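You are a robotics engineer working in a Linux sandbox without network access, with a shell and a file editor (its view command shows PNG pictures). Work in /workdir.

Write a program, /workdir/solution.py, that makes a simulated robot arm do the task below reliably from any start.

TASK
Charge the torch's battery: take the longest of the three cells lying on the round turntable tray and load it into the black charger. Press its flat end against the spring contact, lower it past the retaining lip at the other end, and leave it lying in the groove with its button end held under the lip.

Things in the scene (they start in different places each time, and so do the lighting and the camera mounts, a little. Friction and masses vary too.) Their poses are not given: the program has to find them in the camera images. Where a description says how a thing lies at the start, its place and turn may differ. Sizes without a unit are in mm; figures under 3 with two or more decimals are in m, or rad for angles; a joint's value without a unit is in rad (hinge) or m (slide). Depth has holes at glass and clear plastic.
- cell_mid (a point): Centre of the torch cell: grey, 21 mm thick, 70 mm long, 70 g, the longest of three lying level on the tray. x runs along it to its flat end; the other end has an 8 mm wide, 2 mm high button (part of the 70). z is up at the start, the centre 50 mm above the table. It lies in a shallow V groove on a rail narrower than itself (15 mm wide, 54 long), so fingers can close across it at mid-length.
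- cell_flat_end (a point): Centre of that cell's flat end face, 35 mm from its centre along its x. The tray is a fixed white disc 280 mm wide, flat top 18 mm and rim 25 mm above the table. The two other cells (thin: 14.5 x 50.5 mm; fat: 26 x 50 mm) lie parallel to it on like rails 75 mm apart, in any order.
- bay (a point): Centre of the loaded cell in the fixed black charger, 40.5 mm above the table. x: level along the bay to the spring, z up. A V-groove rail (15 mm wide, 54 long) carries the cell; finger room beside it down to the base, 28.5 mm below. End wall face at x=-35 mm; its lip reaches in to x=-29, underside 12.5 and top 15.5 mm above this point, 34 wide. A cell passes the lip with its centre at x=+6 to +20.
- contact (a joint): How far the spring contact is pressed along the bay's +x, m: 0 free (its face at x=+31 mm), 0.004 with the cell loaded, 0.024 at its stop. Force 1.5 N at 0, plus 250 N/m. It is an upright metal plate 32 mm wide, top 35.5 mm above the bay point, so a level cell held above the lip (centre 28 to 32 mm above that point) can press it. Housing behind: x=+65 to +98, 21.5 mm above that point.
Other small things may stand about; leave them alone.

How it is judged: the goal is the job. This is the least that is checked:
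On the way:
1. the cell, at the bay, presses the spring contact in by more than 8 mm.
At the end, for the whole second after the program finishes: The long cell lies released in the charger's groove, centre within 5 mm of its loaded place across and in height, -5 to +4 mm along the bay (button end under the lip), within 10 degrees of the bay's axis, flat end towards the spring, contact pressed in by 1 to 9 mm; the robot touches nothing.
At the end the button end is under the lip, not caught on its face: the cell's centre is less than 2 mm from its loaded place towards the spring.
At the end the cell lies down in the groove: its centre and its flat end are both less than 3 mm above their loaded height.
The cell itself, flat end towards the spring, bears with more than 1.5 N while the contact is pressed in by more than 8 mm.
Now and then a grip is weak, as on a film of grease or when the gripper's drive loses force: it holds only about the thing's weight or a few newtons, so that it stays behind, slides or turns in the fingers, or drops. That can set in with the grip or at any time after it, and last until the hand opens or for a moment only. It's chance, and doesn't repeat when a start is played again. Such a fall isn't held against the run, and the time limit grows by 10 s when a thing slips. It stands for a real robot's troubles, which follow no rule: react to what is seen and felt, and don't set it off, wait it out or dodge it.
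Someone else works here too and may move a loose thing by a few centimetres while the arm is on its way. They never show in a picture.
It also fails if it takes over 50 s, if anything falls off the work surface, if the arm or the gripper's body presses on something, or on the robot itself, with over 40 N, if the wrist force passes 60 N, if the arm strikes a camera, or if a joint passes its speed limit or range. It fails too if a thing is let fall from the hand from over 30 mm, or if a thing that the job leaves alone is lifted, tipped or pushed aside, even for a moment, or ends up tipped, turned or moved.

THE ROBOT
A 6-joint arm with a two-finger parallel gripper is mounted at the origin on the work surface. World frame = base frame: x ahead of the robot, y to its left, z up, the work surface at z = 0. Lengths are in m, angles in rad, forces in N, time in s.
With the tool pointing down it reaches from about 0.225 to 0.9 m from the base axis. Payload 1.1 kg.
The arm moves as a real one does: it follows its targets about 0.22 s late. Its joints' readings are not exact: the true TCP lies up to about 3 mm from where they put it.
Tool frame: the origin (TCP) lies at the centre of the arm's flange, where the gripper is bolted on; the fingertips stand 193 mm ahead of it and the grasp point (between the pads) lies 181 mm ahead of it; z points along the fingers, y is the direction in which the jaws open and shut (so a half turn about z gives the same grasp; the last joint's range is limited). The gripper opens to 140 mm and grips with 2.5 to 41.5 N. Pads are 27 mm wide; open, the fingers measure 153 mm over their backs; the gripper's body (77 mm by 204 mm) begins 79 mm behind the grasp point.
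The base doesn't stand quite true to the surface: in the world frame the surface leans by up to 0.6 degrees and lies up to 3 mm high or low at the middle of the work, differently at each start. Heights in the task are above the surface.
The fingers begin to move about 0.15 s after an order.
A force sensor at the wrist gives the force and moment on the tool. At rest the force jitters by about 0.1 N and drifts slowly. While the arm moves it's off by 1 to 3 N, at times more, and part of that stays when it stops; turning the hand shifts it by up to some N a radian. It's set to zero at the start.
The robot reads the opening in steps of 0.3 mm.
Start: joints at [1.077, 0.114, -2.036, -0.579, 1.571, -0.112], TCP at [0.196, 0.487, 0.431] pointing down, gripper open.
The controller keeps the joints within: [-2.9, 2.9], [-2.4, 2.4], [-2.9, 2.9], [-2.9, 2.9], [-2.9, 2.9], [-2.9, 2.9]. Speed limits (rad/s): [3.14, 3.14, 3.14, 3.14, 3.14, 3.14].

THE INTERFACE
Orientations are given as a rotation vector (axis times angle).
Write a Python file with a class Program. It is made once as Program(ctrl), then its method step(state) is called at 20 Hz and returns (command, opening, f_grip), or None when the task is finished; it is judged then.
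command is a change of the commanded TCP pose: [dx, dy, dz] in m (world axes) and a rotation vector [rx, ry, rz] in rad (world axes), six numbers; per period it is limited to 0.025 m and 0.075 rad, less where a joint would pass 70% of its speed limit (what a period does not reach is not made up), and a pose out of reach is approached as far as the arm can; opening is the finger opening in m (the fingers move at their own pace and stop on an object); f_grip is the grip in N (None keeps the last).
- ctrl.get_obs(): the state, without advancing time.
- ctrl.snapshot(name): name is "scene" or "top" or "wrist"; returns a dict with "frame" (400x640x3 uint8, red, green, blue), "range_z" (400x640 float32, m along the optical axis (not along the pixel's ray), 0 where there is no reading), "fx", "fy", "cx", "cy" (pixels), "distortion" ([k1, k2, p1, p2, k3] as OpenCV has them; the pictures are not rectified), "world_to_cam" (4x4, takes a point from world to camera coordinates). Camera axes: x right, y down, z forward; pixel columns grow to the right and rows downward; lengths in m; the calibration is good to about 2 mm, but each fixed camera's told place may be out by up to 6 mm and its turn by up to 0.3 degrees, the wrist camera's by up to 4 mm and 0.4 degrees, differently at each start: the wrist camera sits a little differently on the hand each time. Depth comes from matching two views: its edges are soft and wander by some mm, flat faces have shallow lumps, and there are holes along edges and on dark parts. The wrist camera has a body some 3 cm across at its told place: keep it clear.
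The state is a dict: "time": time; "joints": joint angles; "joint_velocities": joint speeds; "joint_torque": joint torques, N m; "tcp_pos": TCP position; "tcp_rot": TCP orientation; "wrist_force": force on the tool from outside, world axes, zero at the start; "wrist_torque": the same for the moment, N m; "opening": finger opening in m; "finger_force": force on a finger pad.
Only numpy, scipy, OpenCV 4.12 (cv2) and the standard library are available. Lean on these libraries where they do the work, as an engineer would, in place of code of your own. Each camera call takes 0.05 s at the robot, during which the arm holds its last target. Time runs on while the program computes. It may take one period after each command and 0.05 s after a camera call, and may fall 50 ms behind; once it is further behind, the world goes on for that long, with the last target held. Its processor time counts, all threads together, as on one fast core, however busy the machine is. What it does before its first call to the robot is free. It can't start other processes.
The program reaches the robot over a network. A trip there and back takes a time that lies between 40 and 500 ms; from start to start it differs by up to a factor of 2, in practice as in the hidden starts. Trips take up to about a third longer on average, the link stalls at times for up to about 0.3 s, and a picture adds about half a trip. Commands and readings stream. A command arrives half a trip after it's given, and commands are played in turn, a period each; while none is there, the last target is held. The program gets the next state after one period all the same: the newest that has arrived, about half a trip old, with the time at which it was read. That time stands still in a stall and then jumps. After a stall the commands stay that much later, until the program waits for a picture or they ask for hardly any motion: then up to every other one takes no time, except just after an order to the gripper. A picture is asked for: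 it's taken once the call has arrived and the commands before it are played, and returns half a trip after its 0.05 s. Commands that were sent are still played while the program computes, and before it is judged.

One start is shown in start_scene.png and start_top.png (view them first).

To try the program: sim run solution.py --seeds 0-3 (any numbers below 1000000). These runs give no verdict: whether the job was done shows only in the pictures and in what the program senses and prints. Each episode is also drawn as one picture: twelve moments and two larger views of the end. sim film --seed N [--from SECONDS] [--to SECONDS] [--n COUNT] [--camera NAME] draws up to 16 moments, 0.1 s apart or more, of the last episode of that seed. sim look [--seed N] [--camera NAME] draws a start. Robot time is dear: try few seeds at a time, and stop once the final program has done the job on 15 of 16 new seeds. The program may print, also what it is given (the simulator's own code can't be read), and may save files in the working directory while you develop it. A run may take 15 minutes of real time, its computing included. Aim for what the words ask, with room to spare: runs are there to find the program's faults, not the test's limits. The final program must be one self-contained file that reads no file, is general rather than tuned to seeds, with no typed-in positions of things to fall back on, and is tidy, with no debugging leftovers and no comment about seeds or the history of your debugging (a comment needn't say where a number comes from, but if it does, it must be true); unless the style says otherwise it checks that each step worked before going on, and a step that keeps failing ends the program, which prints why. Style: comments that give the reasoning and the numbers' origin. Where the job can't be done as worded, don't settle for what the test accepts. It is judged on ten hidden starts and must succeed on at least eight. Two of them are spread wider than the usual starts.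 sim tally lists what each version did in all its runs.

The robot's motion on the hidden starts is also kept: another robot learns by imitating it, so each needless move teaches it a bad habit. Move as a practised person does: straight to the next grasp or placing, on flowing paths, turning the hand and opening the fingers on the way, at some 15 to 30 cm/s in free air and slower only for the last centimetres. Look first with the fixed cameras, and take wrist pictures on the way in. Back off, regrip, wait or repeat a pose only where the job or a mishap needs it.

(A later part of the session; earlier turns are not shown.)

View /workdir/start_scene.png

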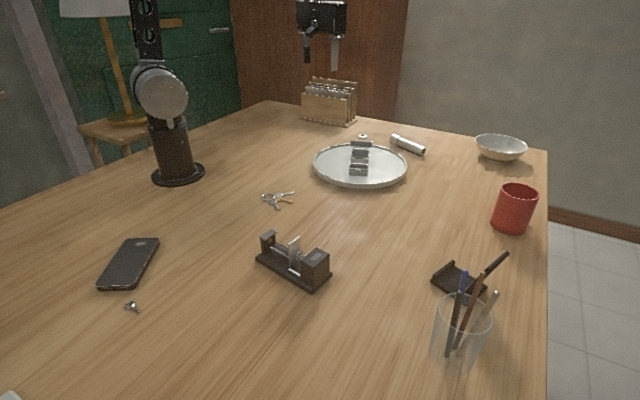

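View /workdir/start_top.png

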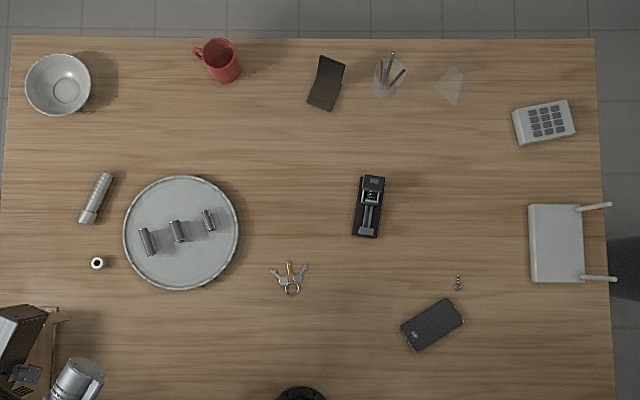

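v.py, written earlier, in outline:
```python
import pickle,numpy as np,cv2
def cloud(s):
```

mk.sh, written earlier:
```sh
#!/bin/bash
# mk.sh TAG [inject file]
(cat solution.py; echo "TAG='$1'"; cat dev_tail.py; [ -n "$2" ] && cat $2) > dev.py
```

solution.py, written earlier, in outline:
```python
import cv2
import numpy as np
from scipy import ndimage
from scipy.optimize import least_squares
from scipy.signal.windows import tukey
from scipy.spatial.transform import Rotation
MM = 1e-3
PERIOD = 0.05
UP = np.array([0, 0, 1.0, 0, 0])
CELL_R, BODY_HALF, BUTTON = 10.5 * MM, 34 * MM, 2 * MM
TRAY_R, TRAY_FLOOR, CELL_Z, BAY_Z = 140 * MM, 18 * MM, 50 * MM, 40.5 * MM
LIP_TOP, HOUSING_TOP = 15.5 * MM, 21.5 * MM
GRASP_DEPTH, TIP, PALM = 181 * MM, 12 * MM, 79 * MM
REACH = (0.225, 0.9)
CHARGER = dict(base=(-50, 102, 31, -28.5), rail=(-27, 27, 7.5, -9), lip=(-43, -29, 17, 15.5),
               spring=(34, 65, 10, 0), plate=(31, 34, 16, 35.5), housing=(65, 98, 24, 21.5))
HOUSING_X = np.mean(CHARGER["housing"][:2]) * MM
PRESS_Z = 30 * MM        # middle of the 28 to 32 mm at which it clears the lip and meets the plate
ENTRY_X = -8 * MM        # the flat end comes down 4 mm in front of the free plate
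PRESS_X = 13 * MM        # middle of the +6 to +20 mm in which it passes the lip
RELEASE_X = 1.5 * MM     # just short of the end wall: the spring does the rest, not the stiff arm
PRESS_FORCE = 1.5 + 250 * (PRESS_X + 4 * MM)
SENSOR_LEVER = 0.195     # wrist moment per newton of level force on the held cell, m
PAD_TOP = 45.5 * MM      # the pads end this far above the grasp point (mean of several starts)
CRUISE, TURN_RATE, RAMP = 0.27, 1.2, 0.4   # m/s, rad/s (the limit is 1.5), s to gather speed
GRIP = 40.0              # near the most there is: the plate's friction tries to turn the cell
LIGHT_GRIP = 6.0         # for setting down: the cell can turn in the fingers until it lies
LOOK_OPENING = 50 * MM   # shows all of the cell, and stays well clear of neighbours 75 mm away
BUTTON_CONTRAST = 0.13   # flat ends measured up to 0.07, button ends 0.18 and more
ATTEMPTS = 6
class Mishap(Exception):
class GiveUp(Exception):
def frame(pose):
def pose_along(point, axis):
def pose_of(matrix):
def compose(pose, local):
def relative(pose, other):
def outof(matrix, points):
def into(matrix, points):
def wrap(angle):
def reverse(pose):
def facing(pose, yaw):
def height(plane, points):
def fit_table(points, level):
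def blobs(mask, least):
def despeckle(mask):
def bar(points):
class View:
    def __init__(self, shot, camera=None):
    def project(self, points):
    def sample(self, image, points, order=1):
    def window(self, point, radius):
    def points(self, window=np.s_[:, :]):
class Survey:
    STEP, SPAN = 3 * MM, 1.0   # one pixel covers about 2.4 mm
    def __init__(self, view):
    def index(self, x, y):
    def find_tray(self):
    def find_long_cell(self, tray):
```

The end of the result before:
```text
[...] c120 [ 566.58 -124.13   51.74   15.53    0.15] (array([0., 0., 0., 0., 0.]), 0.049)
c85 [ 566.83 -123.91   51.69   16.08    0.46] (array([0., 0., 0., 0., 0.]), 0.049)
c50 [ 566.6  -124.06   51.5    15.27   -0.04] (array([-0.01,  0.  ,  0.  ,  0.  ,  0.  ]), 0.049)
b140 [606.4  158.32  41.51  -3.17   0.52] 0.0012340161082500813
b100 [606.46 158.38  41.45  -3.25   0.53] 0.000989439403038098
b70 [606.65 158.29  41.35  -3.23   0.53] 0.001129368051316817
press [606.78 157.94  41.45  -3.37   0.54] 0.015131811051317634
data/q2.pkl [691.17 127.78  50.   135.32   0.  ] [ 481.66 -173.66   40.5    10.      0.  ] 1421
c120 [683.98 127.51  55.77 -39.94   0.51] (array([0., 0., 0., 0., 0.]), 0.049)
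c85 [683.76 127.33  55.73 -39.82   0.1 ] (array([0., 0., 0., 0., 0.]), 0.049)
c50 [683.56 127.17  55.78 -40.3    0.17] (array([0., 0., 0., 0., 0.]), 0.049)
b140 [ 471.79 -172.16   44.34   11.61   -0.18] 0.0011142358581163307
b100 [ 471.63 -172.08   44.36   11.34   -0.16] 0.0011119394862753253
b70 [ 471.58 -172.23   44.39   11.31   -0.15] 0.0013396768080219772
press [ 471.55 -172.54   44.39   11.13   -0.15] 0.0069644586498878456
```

```bash
cd /workdir; ./mk.sh a; sim run dev.py --seeds 0-2
```

```text
seed 0: ran (14.0 s)
  peaks (forces smoothed over 0.04 s; joint_speed as a share of its limit): {'wrist_N': 7.92, 'joint_speed': 0.35}
  printed:
        mount_error [ 0.  -0.7  0.8]
    0.00 pick held None cell [691.2 127.8  50.  -44.7  -0. ] bay [ 481.7 -173.7   40.5   10.     0. ]
        find_cell [684.  128.1  54.9 -40.4   0.5]
        button_contrast 0.042
        plan_grasp (array([0., 0., 0., 0., 0.]), 0.049)
    4.59 bring_to_bay held [ 0.  0.  0. -0.  0.]
        fit_bay [ 471.7 -171.4   43.5   11.5   -0.2]
        find_cell [ 477.4 -167.1  122.8    8.3   -0.9]
    6.69 insert held [-0.2 -0.3 -0.9  0.  -0.6]
    11.55 withdraw held [-0.2 -0.3 -0.9  0.  -0.6]
        find_cell [ 471.  -170.7   44.9   11.5   -0.2]
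        contact_travel 5.0
    The cell is loaded.
    final cell in bay [-0.5  0.8  1.4  0.  -0. ]
    /workdir/data/a_641_74.pkl
seed 1: ran (18.77 s)
  peaks (forces smoothed over 0.04 s; joint_speed as a share of its limit): {'wrist_N': 8.48, 'joint_speed': 0.23}
  printed:
        mount_error [0.  3.4 0.6]
    0.00 pick held None cell [ 558.3 -119.3   50.    18.2   -0. ] bay [605.2 161.9  40.5  -2.    0. ]
        find_cell [ 567.4 -127.3   51.    15.5    0.3]
        button_contrast 0.023
        plan_grasp (array([0., 0., 0., 0., 0.]), 0.049)
    4.88 bring_to_bay held [-0. -0.  0. -0.  0.]
        fit_bay [606.1 154.9  40.8  -3.1   0.5]
        find_cell [591.9 150.  121.4  -0.8  -0.4]
    6.68 insert held [-0.3 -0.5 -1.6  0.  -0.1]
    10.83 withdraw held [-0.3 -0.5 -1.6  0.  -0.1]
        find_cell [605.8 155.2  42.9  -2.3   0.1]
        contact_travel 5.4
    11.7 s: the cell is not lying under the lip.
    11.72 pick held [-0.3 -0.5 -1.6  0.  -0.1] cell [605.8 155.2  42.9  -2.3   0.1] bay [606.1 154.9  40.8  -3.1   0.5]
        find_cell [598.9 155.8  43.1  -2.8   0.6]
        plan_grasp (array([0., 0., 0., 0., 0.]), 0.049)
    13.47 bring_to_bay held [-0.  0.  0. -0. -0.]
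        fit_bay [606.8 154.6  40.7  -3.1   0.5]
        find_cell [605.9 155.2  42.7  -3.1   0.5]
    13.47 insert held [ 6.2 -0.5 -1.8 -0.   0.1]
    16.41 withdraw held [ 6.2 -0.5 -1.8 -0.   0.1]
        find_cell [606.7 154.7  41.1  -3.1   0.5]
        contact_travel 5.4
    The cell is loaded.
    final cell in bay [ 0.6 -0.1  0.3  0.  -0.1]
    /workdir/data/a_563_-124.pkl
seed 2: ran (13.33 s)
  peaks (forces smoothed over 0.04 s; joint_speed as a share of its limit): {'wrist_N': 9.76, 'joint_speed': 0.26}
  printed:
        mount_error [ 0.  -0.1 -1.6]
    0.00 pick held None cell [548.3 161.   50.  -39.7  -0. ] bay [ 472.6 -151.6   40.5  -21.     0. ]
        find_cell [543.5 163.1  53.1 -40.    0.1]
        button_contrast 0.014
        plan_grasp (array([0., 0., 0., 0., 0.]), 0.049)
    4.12 bring_to_bay held [0. 0. 0. 0. 0.]
        fit_bay [ 463.2 -148.2   41.   -19.7   -0. ]
        find_cell [ 465.1 -136.1  122.1  -21.6   -0.4]
    6.01 insert held [ 0.1 -0.4 -0.6  0.  -0.1]
    10.88 withdraw held [ 0.1 -0.4 -0.6  0.  -0.1]
        find_cell [ 462.3 -147.3   41.8  -20.2   -0.2]
        contact_travel 5.3
    The cell is loaded.
    final cell in bay [-1.2  0.5  0.8 -0.5 -0.1]
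    /workdir/data/a_503_104.pkl
seed 0 drawn, picture: /workdir/pics/film_13_0.png
seed 1 drawn, picture: /workdir/pics/film_13_1.png
seed 2 drawn, picture: /workdir/pics/film_13_2.png
3 run
```

```bash
cd /workdir; cat > lg.py <<'E'
from solution import *
import pickle,sys
np.set_printoptions(precision=1,suppress=True,linewidth=200,floatmode='fixed',sign=' ')
U=np.array([1e3,1e3,1e3,57.3,57.3])
log,pics,notes=pickle.load(open(sys.argv[1],'rb')); t0,t1=map(float,sys.argv[2:4]); k=int(sys.argv[4]) if len(sys.argv)>4 else 2
pn={p[2] for p in pics}
for i,(st,cmd,me,ph,bay,held,r) in enumerate(log):
    if t0<=st['time']<=t1 and (i%k==0 or i in pn):
        h=np.zeros(5) if held is None else held; A=frame(bay)[:3,:3]
        print('%.2f'%st['time'],ph[:6],(relative(bay,compose(cmd,h))*U)[[0,1,2,4]],(relative(bay,compose(me,h))*U)[[0,1,2,4]],'F',st['wrist_force']@A,'M',st['wrist_torque']@A/.195,'%.1f %.0f'%(st['opening']*1e3,st['finger_force']),'PIC' if i in pn else '')
E
python3 lg.py data/a_563_-124.pkl 6.3 12; python3 lg.py data/a_641_74.pkl 8.3 12
```

View /workdir/pics/film_13_0.png

```text
6.34 bring_ [-14.0 -20.4  85.5   0.0] [-17.0 -99.9  77.3  -0.0] F [-1.8 -0.1 -1.7] M [-0.0 -0.0 -0.1] 20.4 40 
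6.43 bring_ [-13.3  -5.9  81.3   0.0] [-15.7 -76.6  81.3  -0.1] F [-0.1  0.8 -0.1] M [ 0.0  0.1 -0.1] 20.4 40 
6.54 bring_ [-13.0  -0.5  72.4   0.0] [-14.0 -49.5  85.4  -0.3] F [-1.1  0.9 -0.5] M [ 0.1  0.0 -0.0] 20.4 40 
6.63 bring_ [-13.0  -0.0  64.1   0.0] [-12.9 -29.5  86.7  -0.4] F [-0.6  0.2 -0.0] M [ 0.2  0.0  0.0] 20.4 40 
6.68 insert [-14.8   6.0  59.2  -0.6] [-14.4 -14.4  83.7  -1.0] F [-1.6 -0.3 -0.1] M [ 0.3 -0.2 -0.0] 20.4 40 PIC
6.88 insert [-13.8   5.2  57.1  -0.5] [-14.9   2.6  70.8  -0.8] F [-0.4  0.4 -1.0] M [ 0.2 -0.0  0.0] 20.4 40 
6.97 insert [-10.0   2.3  51.9  -0.2] [-14.9   4.5  65.5  -0.7] F [-1.3  0.3 -0.7] M [ 0.0  0.0 -0.0] 20.4 40 
7.08 insert [-7.3  0.2 43.9 -0.0] [-14.2   5.1  62.7  -0.7] F [-0.9 -0.2 -0.1] M [-0.2  0.0 -0.0] 20.4 40 
7.17 insert [-7.0 -0.0 36.0  0.0] [-13.1   5.1  59.2  -0.6] F [-1.5  0.5 -0.7] M [-0.0  0.1 -0.0] 20.4 40 
7.28 insert [-6.4 -0.0 31.2  0.0] [-10.0   3.4  53.5  -0.5] F [-0.6 -0.8 -0.7] M [-0.1 -0.1 -0.0] 20.4 40 
7.38 insert [-3.9 -0.0 30.0  0.0] [-7.8  1.6 46.1 -0.3] F [-1.1 -0.3 -0.4] M [-0.0 -0.2 -0.0] 20.4 40 
7.47 insert [ 0.7 -0.0 30.0  0.0] [-7.0  0.7 39.3 -0.2] F [-0.8 -0.0 -0.0] M [-0.1  0.0  0.0] 20.4 40 
7.58 insert [ 6.3 -0.0 30.0  0.0] [-6.1  0.3 33.8 -0.1] F [-1.3 -0.1 -0.8] M [-0.1  0.0  0.1] 20.4 40 
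7.68 insert [10.9 -0.0 30.0  0.0] [-3.3  0.2 32.0 -0.1] F [-1.1 -0.8 -0.6] M [-0.1  0.1 -0.1] 20.4 40 
7.78 insert [13.4 -0.0 30.0  0.0] [ 0.9  0.4 31.8 -0.2] F [-2.8 -0.2  0.3] M [-0.1  2.0  0.0] 20.4 40 
7.88 insert [14.0 -0.0 30.0  0.0] [ 5.0  0.4 31.1 -0.1] F [-4.0  0.2 -0.3] M [-0.1  3.0  0.0] 20.4 40 
7.98 insert [14.0 -0.0 30.0  0.0] [ 9.4  0.4 30.7 -0.1] F [-5.0 -0.2  0.6] M [-0.1  4.0 -0.0] 20.4 40 
8.07 insert [14.0 -0.0 29.9  0.0] [11.8  0.4 30.6 -0.1] F [-5.8  0.3  0.5] M [ 0.1  4.6 -0.1] 20.4 40 
8.18 insert [14.0 -0.0 28.8  0.0] [13.1  0.3 30.6 -0.1] F [-5.6  0.2  0.1] M [ 0.0  4.9 -0.1] 20.4 40 
8.28 insert [14.0 -0.0 25.7  0.0] [13.5  0.3 30.6 -0.1] F [-6.3  0.2 -0.2] M [ 0.1  5.2 -0.1] 20.4 40 
8.38 insert [14.0 -0.0 21.0  0.0] [13.8  0.3 30.4 -0.1] F [-6.1  0.1  0.7] M [-0.0  5.1 -0.1] 20.4 40 
8.48 insert [14.0 -0.0 15.5  0.0] [13.8  0.3 29.2 -0.0] F [-6.0  0.3  0.2] M [-0.0  5.2 -0.0] 20.4 40 
8.58 insert [14.0 -0.0 10.0  0.0] [14.3  0.4 26.8 -0.1] F [-6.3  0.4  0.4] M [-0.0  5.3  0.0] 20.4 40 
8.68 insert [14.0 -0.0  5.3  0.0] [14.8  0.5 22.9 -0.1] F [-6.2  0.2  0.3] M [ 0.0  5.5 -0.0] 20.4 40 
8.78 insert [14.0 -0.0  2.2  0.0] [14.9  0.5 18.4 -0.1] F [-6.0  0.1  0.2] M [ 0.1  5.2 -0.1] 20.4 40 
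8.88 insert [14.0 -0.0  0.7  0.0] [14.8  0.5 12.6 -0.1] F [-6.3 -0.2  0.3] M [-0.0  5.2 -0.0] 20.4 40 
8.98 insert [14.0 -0.0  0.2  0.0] [14.7  0.4  8.0 -0.1] F [-6.2  0.1  0.1] M [ 0.0  5.2 -0.0] 20.4 40 
9.07 insert [14.0 -0.0 -0.1  0.0] [14.6  0.4  4.9 -0.1] F [-6.1 -0.1  0.2] M [-0.0  5.1 -0.0] 20.4 40 
9.18 insert [14.0 -0.0 -0.5  0.0] [14.6  0.4  2.8 -0.1] F [-5.9  0.0  0.5] M [-0.1  5.2 -0.0] 20.4 40 
9.28 insert [14.0 -0.0 -0.9  0.0] [14.6  0.4  1.8 -0.1] F [-6.1  0.3  0.5] M [ 0.0  5.3  0.0] 20.4 40 
9.38 insert [14.0 -0.0 -1.3  0.0] [14.6  0.4  1.3 -0.1] F [-6.6  0.0  0.5] M [ 0.0  5.3 -0.0] 20.4 40 
9.48 insert [14.0 -0.0 -1.7  0.0] [14.7  0.4  0.9 -0.1] F [-6.3  0.3  0.5] M [ 0.1  5.3 -0.0] 20.4 40 
9.58 insert [14.0 -0.0 -2.0  0.0] [14.9  0.4  0.8 -0.1] F [-7.0 -0.7  2.8] M [-0.9  6.1  0.0] 20.4 40 
9.68 insert [13.2 -0.0  0.7  0.0] [15.1  0.4  0.7 -0.2] F [-7.1 -0.7  3.8] M [-1.1  6.5  0.0] 20.4 40 
9.78 insert [10.3 -0.0  0.7  0.0] [15.3  0.3  0.6 -0.2] F [-7.6 -1.1  5.1] M [-1.3  6.8  0.0] 20.4 40 
9.88 insert [ 6.2 -0.0  0.7  0.0] [15.3  0.3  0.7 -0.2] F [-6.6 -0.6  3.3] M [-0.9  5.8  0.1] 20.4 40 
9.98 insert [ 3.3 -0.0  0.7  0.0] [13.9  0.1  0.6 -0.1] F [-5.4  1.0  0.1] M [ 0.6  4.7  0.1] 20.4 40 
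10.08 insert [ 2.5 -0.0  0.7  0.0] [10.8 -0.6  0.5 -0.0] F [-4.2  0.6 -0.8] M [ 0.6  4.2  0.1] 20.4 40 
10.18 insert [ 2.5 -0.0  0.7  0.0] [ 7.6 -0.8  1.0 -0.1] F [-4.1  0.5 -0.7] M [ 0.1  3.5 -0.0] 20.4 40 
10.28 insert [ 2.5 -0.0  0.7  0.0] [ 5.4 -0.7  1.6 -0.1] F [-3.3 -0.4 -1.2] M [-0.2  3.0 -0.1] 20.4 40 
10.38 insert [ 2.5 -0.0  0.7  0.0] [ 4.4 -0.5  1.9 -0.2] F [-3.3 -0.2 -1.1] M [-0.3  2.7 -0.1] 20.4 40 
10.48 insert [ 2.5 -0.0  0.7  0.0] [ 3.9 -0.3  2.0 -0.2] F [-3.1 -0.4 -0.9] M [-0.4  2.5 -0.1] 20.4 40 
10.58 insert [ 2.5 -0.0  0.7  0.0] [ 3.6 -0.2  2.0 -0.2] F [-3.0 -0.4 -0.9] M [-0.5  2.4  0.0] 20.4 40 
10.68 insert [ 2.5 -0.0  0.7  0.0] [ 3.5 -0.1  2.0 -0.2] F [-3.1 -0.4 -0.8] M [-0.5  2.3 -0.1] 20.4 40 
10.78 insert [ 2.5 -0.0  0.7  0.0] [ 3.4  0.0  2.0 -0.2] F [-3.0 -0.0 -0.8] M [-0.5  2.3  0.0] 20.4 40 
10.88 withdr [ 2.5 -0.0  0.7  0.0] [ 3.3  0.1  2.0 -0.2] F [-2.9 -0.3 -0.7] M [-0.4  2.2 -0.1] 20.4 40 
10.97 withdr [ 2.5 -0.0  0.7  0.0] [ 3.3  0.1  2.0 -0.2] F [-2.5 -0.4 -0.5] M [-0.4  2.0 -0.0] 20.4 40 
11.07 withdr [ 2.5 -0.0  0.7  0.0] [ 3.5  0.1  2.1 -0.2] F [-0.6  0.0  0.5] M [ 0.0 -0.2 -0.1] 22.7 0 
11.18 withdr [ 2.5 -0.0  3.3  0.0] [ 3.8  0.2  2.5 -0.3] F [-0.6 -0.0 -0.0] M [-0.1 -0.1 -0.0] 37.2 0 
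11.28 withdr [ 2.4 -0.0 13.6  0.0] [ 3.8  0.2  2.6 -0.3] F [-0.6 -0.1 -0.0] M [-0.1 -0.1  0.0] 39.8 0 
11.38 withdr [ 2.2 -0.0 30.7  0.0] [ 3.7  0.2  3.0 -0.3] F [-0.5 -0.0 -0.1] M [-0.0 -0.1  0.0] 40.0 0 
11.47 withdr [ 2.1 -0.0 47.9  0.0] [ 2.9  0.1  5.4 -0.1] F [-0.5 -0.3 -1.0] M [-0.1 -0.1 -0.0] 40.0 0 
11.58 withdr [ 2.0 -0.0 58.2  0.0] [ 2.1 -0.1 14.8  0.0] F [-1.3  0.1 -0.7] M [-0.0 -0.0 -0.1] 40.0 0 
11.68 withdr [ 2.0 -0.0 60.7  0.0] [ 2.7  0.1 30.1 -0.1] F [-1.5 -0.8 -0.5] M [-0.1 -0.1 -0.1] 40.0 0 
11.72 pick [ 1.8 -0.0 60.0 -0.0] [ 3.0  0.2 37.0 -0.2] F [-1.1 -0.9  0.4] M [-0.1 -0.0 -0.0] 40.0 0 PIC
11.92 pick [ 1.5 -0.0 57.4 -0.1] [ 3.5  0.3 58.1 -0.4] F [-0.8  0.3  0.7] M [-0.1 -0.1  0.1] 40.0 0 
8.35 insert [ 14.0   0.0  23.5   0.0] [13.7  0.2 30.4 -0.0] F [-4.5 -1.1  0.3] M [-0.4  4.8 -0.1] 20.4 40 
8.45 insert [ 14.0   0.0  18.2   0.0] [13.9  0.3 29.9 -0.0] F [-4.4 -0.6  0.5] M [-0.2  4.9 -0.1] 20.4 40 
8.55 insert [ 14.0   0.0  12.8   0.0] [14.4  0.2 28.3 -0.1] F [-4.4 -0.6  0.2] M [-0.0  5.1 -0.1] 20.4 40 
8.65 insert [14.0 -0.0  7.5  0.0] [15.0 -0.2 25.3 -0.1] F [-4.7 -1.4 -0.2] M [ 0.1  5.2 -0.1] 20.4 40 
8.75 insert [14.0 -0.0  3.5  0.0] [15.2 -0.4 20.9 -0.1] F [-4.0 -0.6  0.3] M [-0.0  5.2 -0.0] 20.4 40 
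8.85 insert [14.0 -0.0  1.3  0.0] [15.2 -0.4 15.7 -0.1] F [-4.6 -0.3 -0.3] M [-0.1  5.0 -0.0] 20.4 40 
8.95 insert [14.0 -0.0  0.4  0.0] [15.1 -0.3 10.5 -0.1] F [-5.3 -0.9 -0.1] M [-0.1  5.0 -0.1] 20.4 40 
9.05 insert [14.0 -0.0  0.0  0.0] [14.9 -0.2  6.2 -0.1] F [-4.8 -1.1  0.0] M [-0.2  5.0 -0.1] 20.4 40 
9.15 insert [14.0 -0.0 -0.3  0.0] [14.7 -0.0  3.4 -0.1] F [-4.1 -0.8  0.1] M [-0.2  4.9 -0.1] 20.4 40 
9.25 insert [14.0 -0.0 -0.7  0.0] [14.7  0.0  2.0 -0.1] F [-4.3 -0.7  0.3] M [-0.1  4.9 -0.1] 20.4 40 
9.35 insert [14.0 -0.0 -1.1  0.0] [14.7  0.1  1.3 -0.1] F [-4.2 -0.8  0.4] M [-0.2  5.2 -0.1] 20.4 40 
9.45 insert [14.0 -0.0 -1.5  0.0] [14.9 -0.1  1.2 -0.2] F [-4.9 -1.0  2.5] M [-0.4  5.8  0.1] 20.4 40 
9.55 insert [13.8 -0.0 -0.3  0.0] [15.1 -0.3  1.1 -0.2] F [-5.0 -1.5  3.5] M [-0.9  6.1  0.0] 20.4 40 
9.65 insert [12.0 -0.0  1.1  0.0] [15.3 -0.5  0.9 -0.3] F [-5.3 -2.0  4.7] M [-1.1  6.3  0.1] 20.4 40 
9.75 insert [ 8.3 -0.0  1.1  0.0] [15.4 -0.7  0.8 -0.3] F [-5.5 -2.3  5.2] M [-1.4  6.4  0.1] 20.4 40 
9.85 insert [ 4.5 -0.0  1.1  0.0] [15.4 -0.7  0.8 -0.3] F [-4.1 -2.8  1.5] M [-2.3  5.1  0.1] 20.4 40 
9.95 insert [ 2.7  0.0  1.1  0.0] [14.6 -0.1  1.2 -0.2] F [-3.8 -2.1  0.2] M [-1.7  4.6 -0.2] 20.4 40 
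10.05 insert [ 2.5 -0.0  1.1  0.0] [12.0  0.4  1.5 -0.2] F [-3.0 -2.1  0.5] M [-2.0  3.7 -0.3] 20.4 40 
10.15 insert [ 2.5 -0.0  1.1  0.0] [ 8.6  0.7  1.7 -0.2] F [-2.1 -1.3 -0.3] M [-1.3  3.0 -0.3] 20.4 40 
10.25 insert [ 2.5 -0.0  1.1  0.0] [ 5.8  0.8  1.7 -0.2] F [-2.3 -1.2 -0.2] M [-0.9  2.6 -0.2] 20.4 40 
10.35 insert [ 2.5 -0.0  1.1  0.0] [ 4.6  0.8  1.8 -0.2] F [ 0.5 -1.4 -1.6] M [-0.5  0.0 -0.1] 20.4 40 
10.45 insert [ 2.5 -0.0  1.1  0.0] [ 4.5  0.8  2.0 -0.3] F [ 1.7 -0.2 -1.9] M [ 0.3 -1.1 -0.1] 20.4 40 
10.55 insert [ 2.5 -0.0  1.1  0.0] [ 4.5  0.7  2.1 -0.3] F [ 2.9 -0.1 -1.9] M [ 0.4 -2.2 -0.2] 20.4 40 
10.65 insert [ 2.5 -0.0  1.1  0.0] [ 4.5  0.7  2.2 -0.3] F [ 3.8  0.1 -1.8] M [ 0.7 -3.2 -0.2] 20.4 40 
10.75 insert [ 2.5 -0.0  1.1  0.0] [ 4.5  0.6  2.3 -0.3] F [ 4.7  0.6 -2.0] M [ 1.1 -4.5 -0.2] 20.4 40 
10.85 insert [ 2.5 -0.0  1.1  0.0] [ 4.5  0.6  2.3 -0.3] F [ 5.9  0.8 -2.1] M [ 1.4 -5.7 -0.3] 20.4 40 
10.95 insert [ 2.5 -0.0  1.1  0.0] [ 4.5  0.5  2.3 -0.3] F [ 6.2  0.8 -2.2] M [ 1.5 -5.9 -0.2] 20.4 40 
11.05 insert [ 2.5 -0.0  1.1  0.0] [ 4.5  0.5  2.3 -0.3] F [ 6.2  0.9 -2.2] M [ 1.4 -6.0 -0.3] 20.4 40 
11.15 insert [ 2.5 -0.0  1.1  0.0] [ 4.5  0.5  2.3 -0.3] F [ 6.2  0.9 -2.4] M [ 1.4 -5.8 -0.4] 20.4 40 
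11.25 insert [ 2.5 -0.0  1.1  0.0] [ 4.5  0.5  2.3 -0.3] F [ 6.2  0.8 -2.2] M [ 1.4 -5.8 -0.3] 20.4 40 
11.35 insert [ 2.5 -0.0  1.1  0.0] [ 4.5  0.5  2.3 -0.3] F [ 6.2  0.8 -2.2] M [ 1.3 -5.9 -0.3] 20.4 40 
11.45 insert [ 2.5 -0.0  1.1  0.0] [ 4.5  0.5  2.3 -0.3] F [ 6.1  0.9 -2.2] M [ 1.4 -5.9 -0.3] 20.4 40 
11.55 withdr [ 2.5 -0.0  1.1  0.0] [ 4.5  0.5  2.3 -0.3] F [ 6.4  1.0 -2.1] M [ 1.4 -5.9 -0.2] 20.4 40 
11.65 withdr [ 2.5 -0.0  1.1  0.0] [ 4.5  0.5  2.3 -0.3] F [ 6.2  1.0 -2.1] M [ 1.4 -5.9 -0.3] 20.4 40 
11.75 withdr [ 2.5 -0.0  1.1  0.0] [ 4.5  0.5  2.3 -0.3] F [ 6.2  0.7 -2.1] M [ 1.3 -5.9 -0.3] 20.4 40 
11.85 withdr [ 2.5 -0.0  1.1  0.0] [ 3.2 -0.2  2.1 -0.1] F [ 0.5 -1.0  0.1] M [-0.3 -0.1 -0.1] 29.1 0 
11.95 withdr [ 2.5 -0.0  3.6  0.0] [ 2.6 -0.3  1.9 -0.1] F [ 1.1 -0.8 -0.3] M [-0.2 -0.4 -0.1] 38.8 0
```

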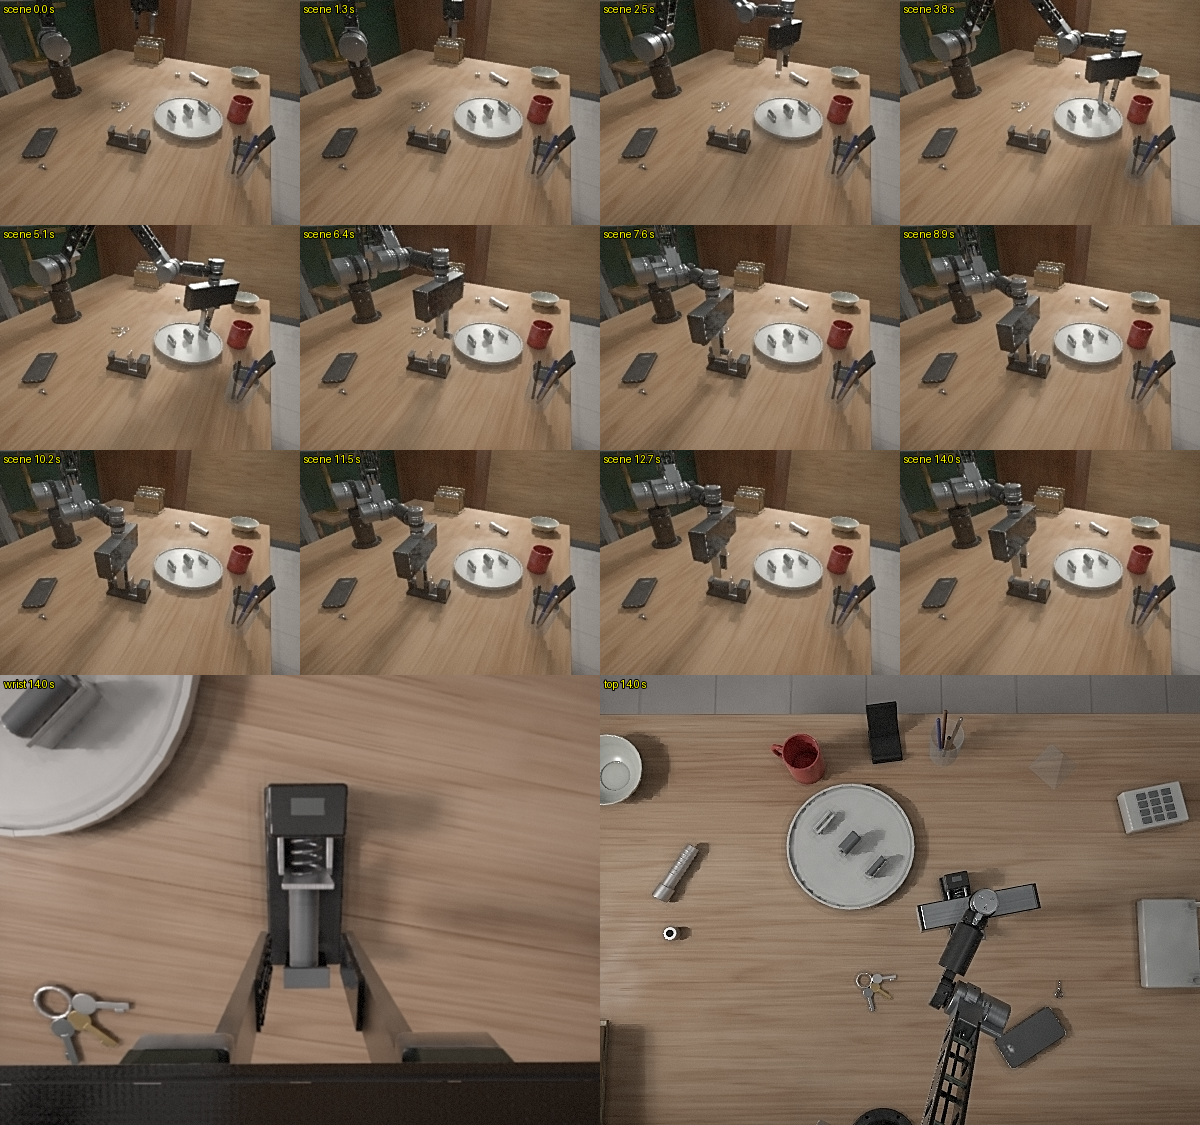

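```bash
cd /workdir; cat > sp.py <<'E'
import pickle,sys,numpy as np,cv2
rows=[]
for f in sys.argv[1:]:
    log,pics,notes=pickle.load(open(f,'rb'))
    t=np.array([l[0]['time'] for l in log]); P=np.array([l[2] for l in log]); k=np.r_[True,np.diff(t)>1e-3]; t=t[k];P=P[k]
    op=np.array([l[0]['opening'] for l in log])[k]; F=np.array([np.linalg.norm(l[0]['wrist_force']) for l in log])[k]
    v=np.linalg.norm(np.gradient(P[:,:3],t,axis=0),axis=1); im=np.full((300,1700,3),255,np.uint8); sx=1100/max(t[-1],13)
    for g in range(0,4): cv2.line(im,(0,290-g*80),(1100,290-g*80),(210,)*3)
    for g in range(int(t[-1])+1): cv2.line(im,(int(g*sx),0),(int(g*sx),300),(230,)*3)
    for y,c in ((v,(0,0,255)),(P[:,2],(255,0,0)),(op,(0,150,0)),(F/100,(0,0,0))): cv2.polylines(im,[np.c_[t*sx,290-y*800].astype(np.int32)],False,c)
    s=np.r_[0,np.cumsum(np.linalg.norm(np.diff(P[:,:2],axis=0),axis=1))]
    cv2.polylines(im,[np.c_[1120+s*500,290-P[:,2]*500].astype(np.int32)],False,(0,0,0)); rows.append(im)
cv2.imwrite('a.png',np.vstack(rows))
E
python3 sp.py data/a_*.pkl
python3 - <<'E'
import pickle,cv2,numpy as np
from v import hm
log,pics,notes=pickle.load(open('data/a_563_-124.pkl','rb'))
ps=[p[1] for p in pics[5:9]]
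cv2.imwrite('b.png',np.vstack([np.hstack([cv2.resize(f(s)[100:350,240:410],None,fx=2.5,fy=2.5) for s in ps]) for f in (lambda s:s['frame'][...,::-1],lambda s:hm(s,0.02,.08))]))
E
```

View /workdir/a.png

View /workdir/b.png

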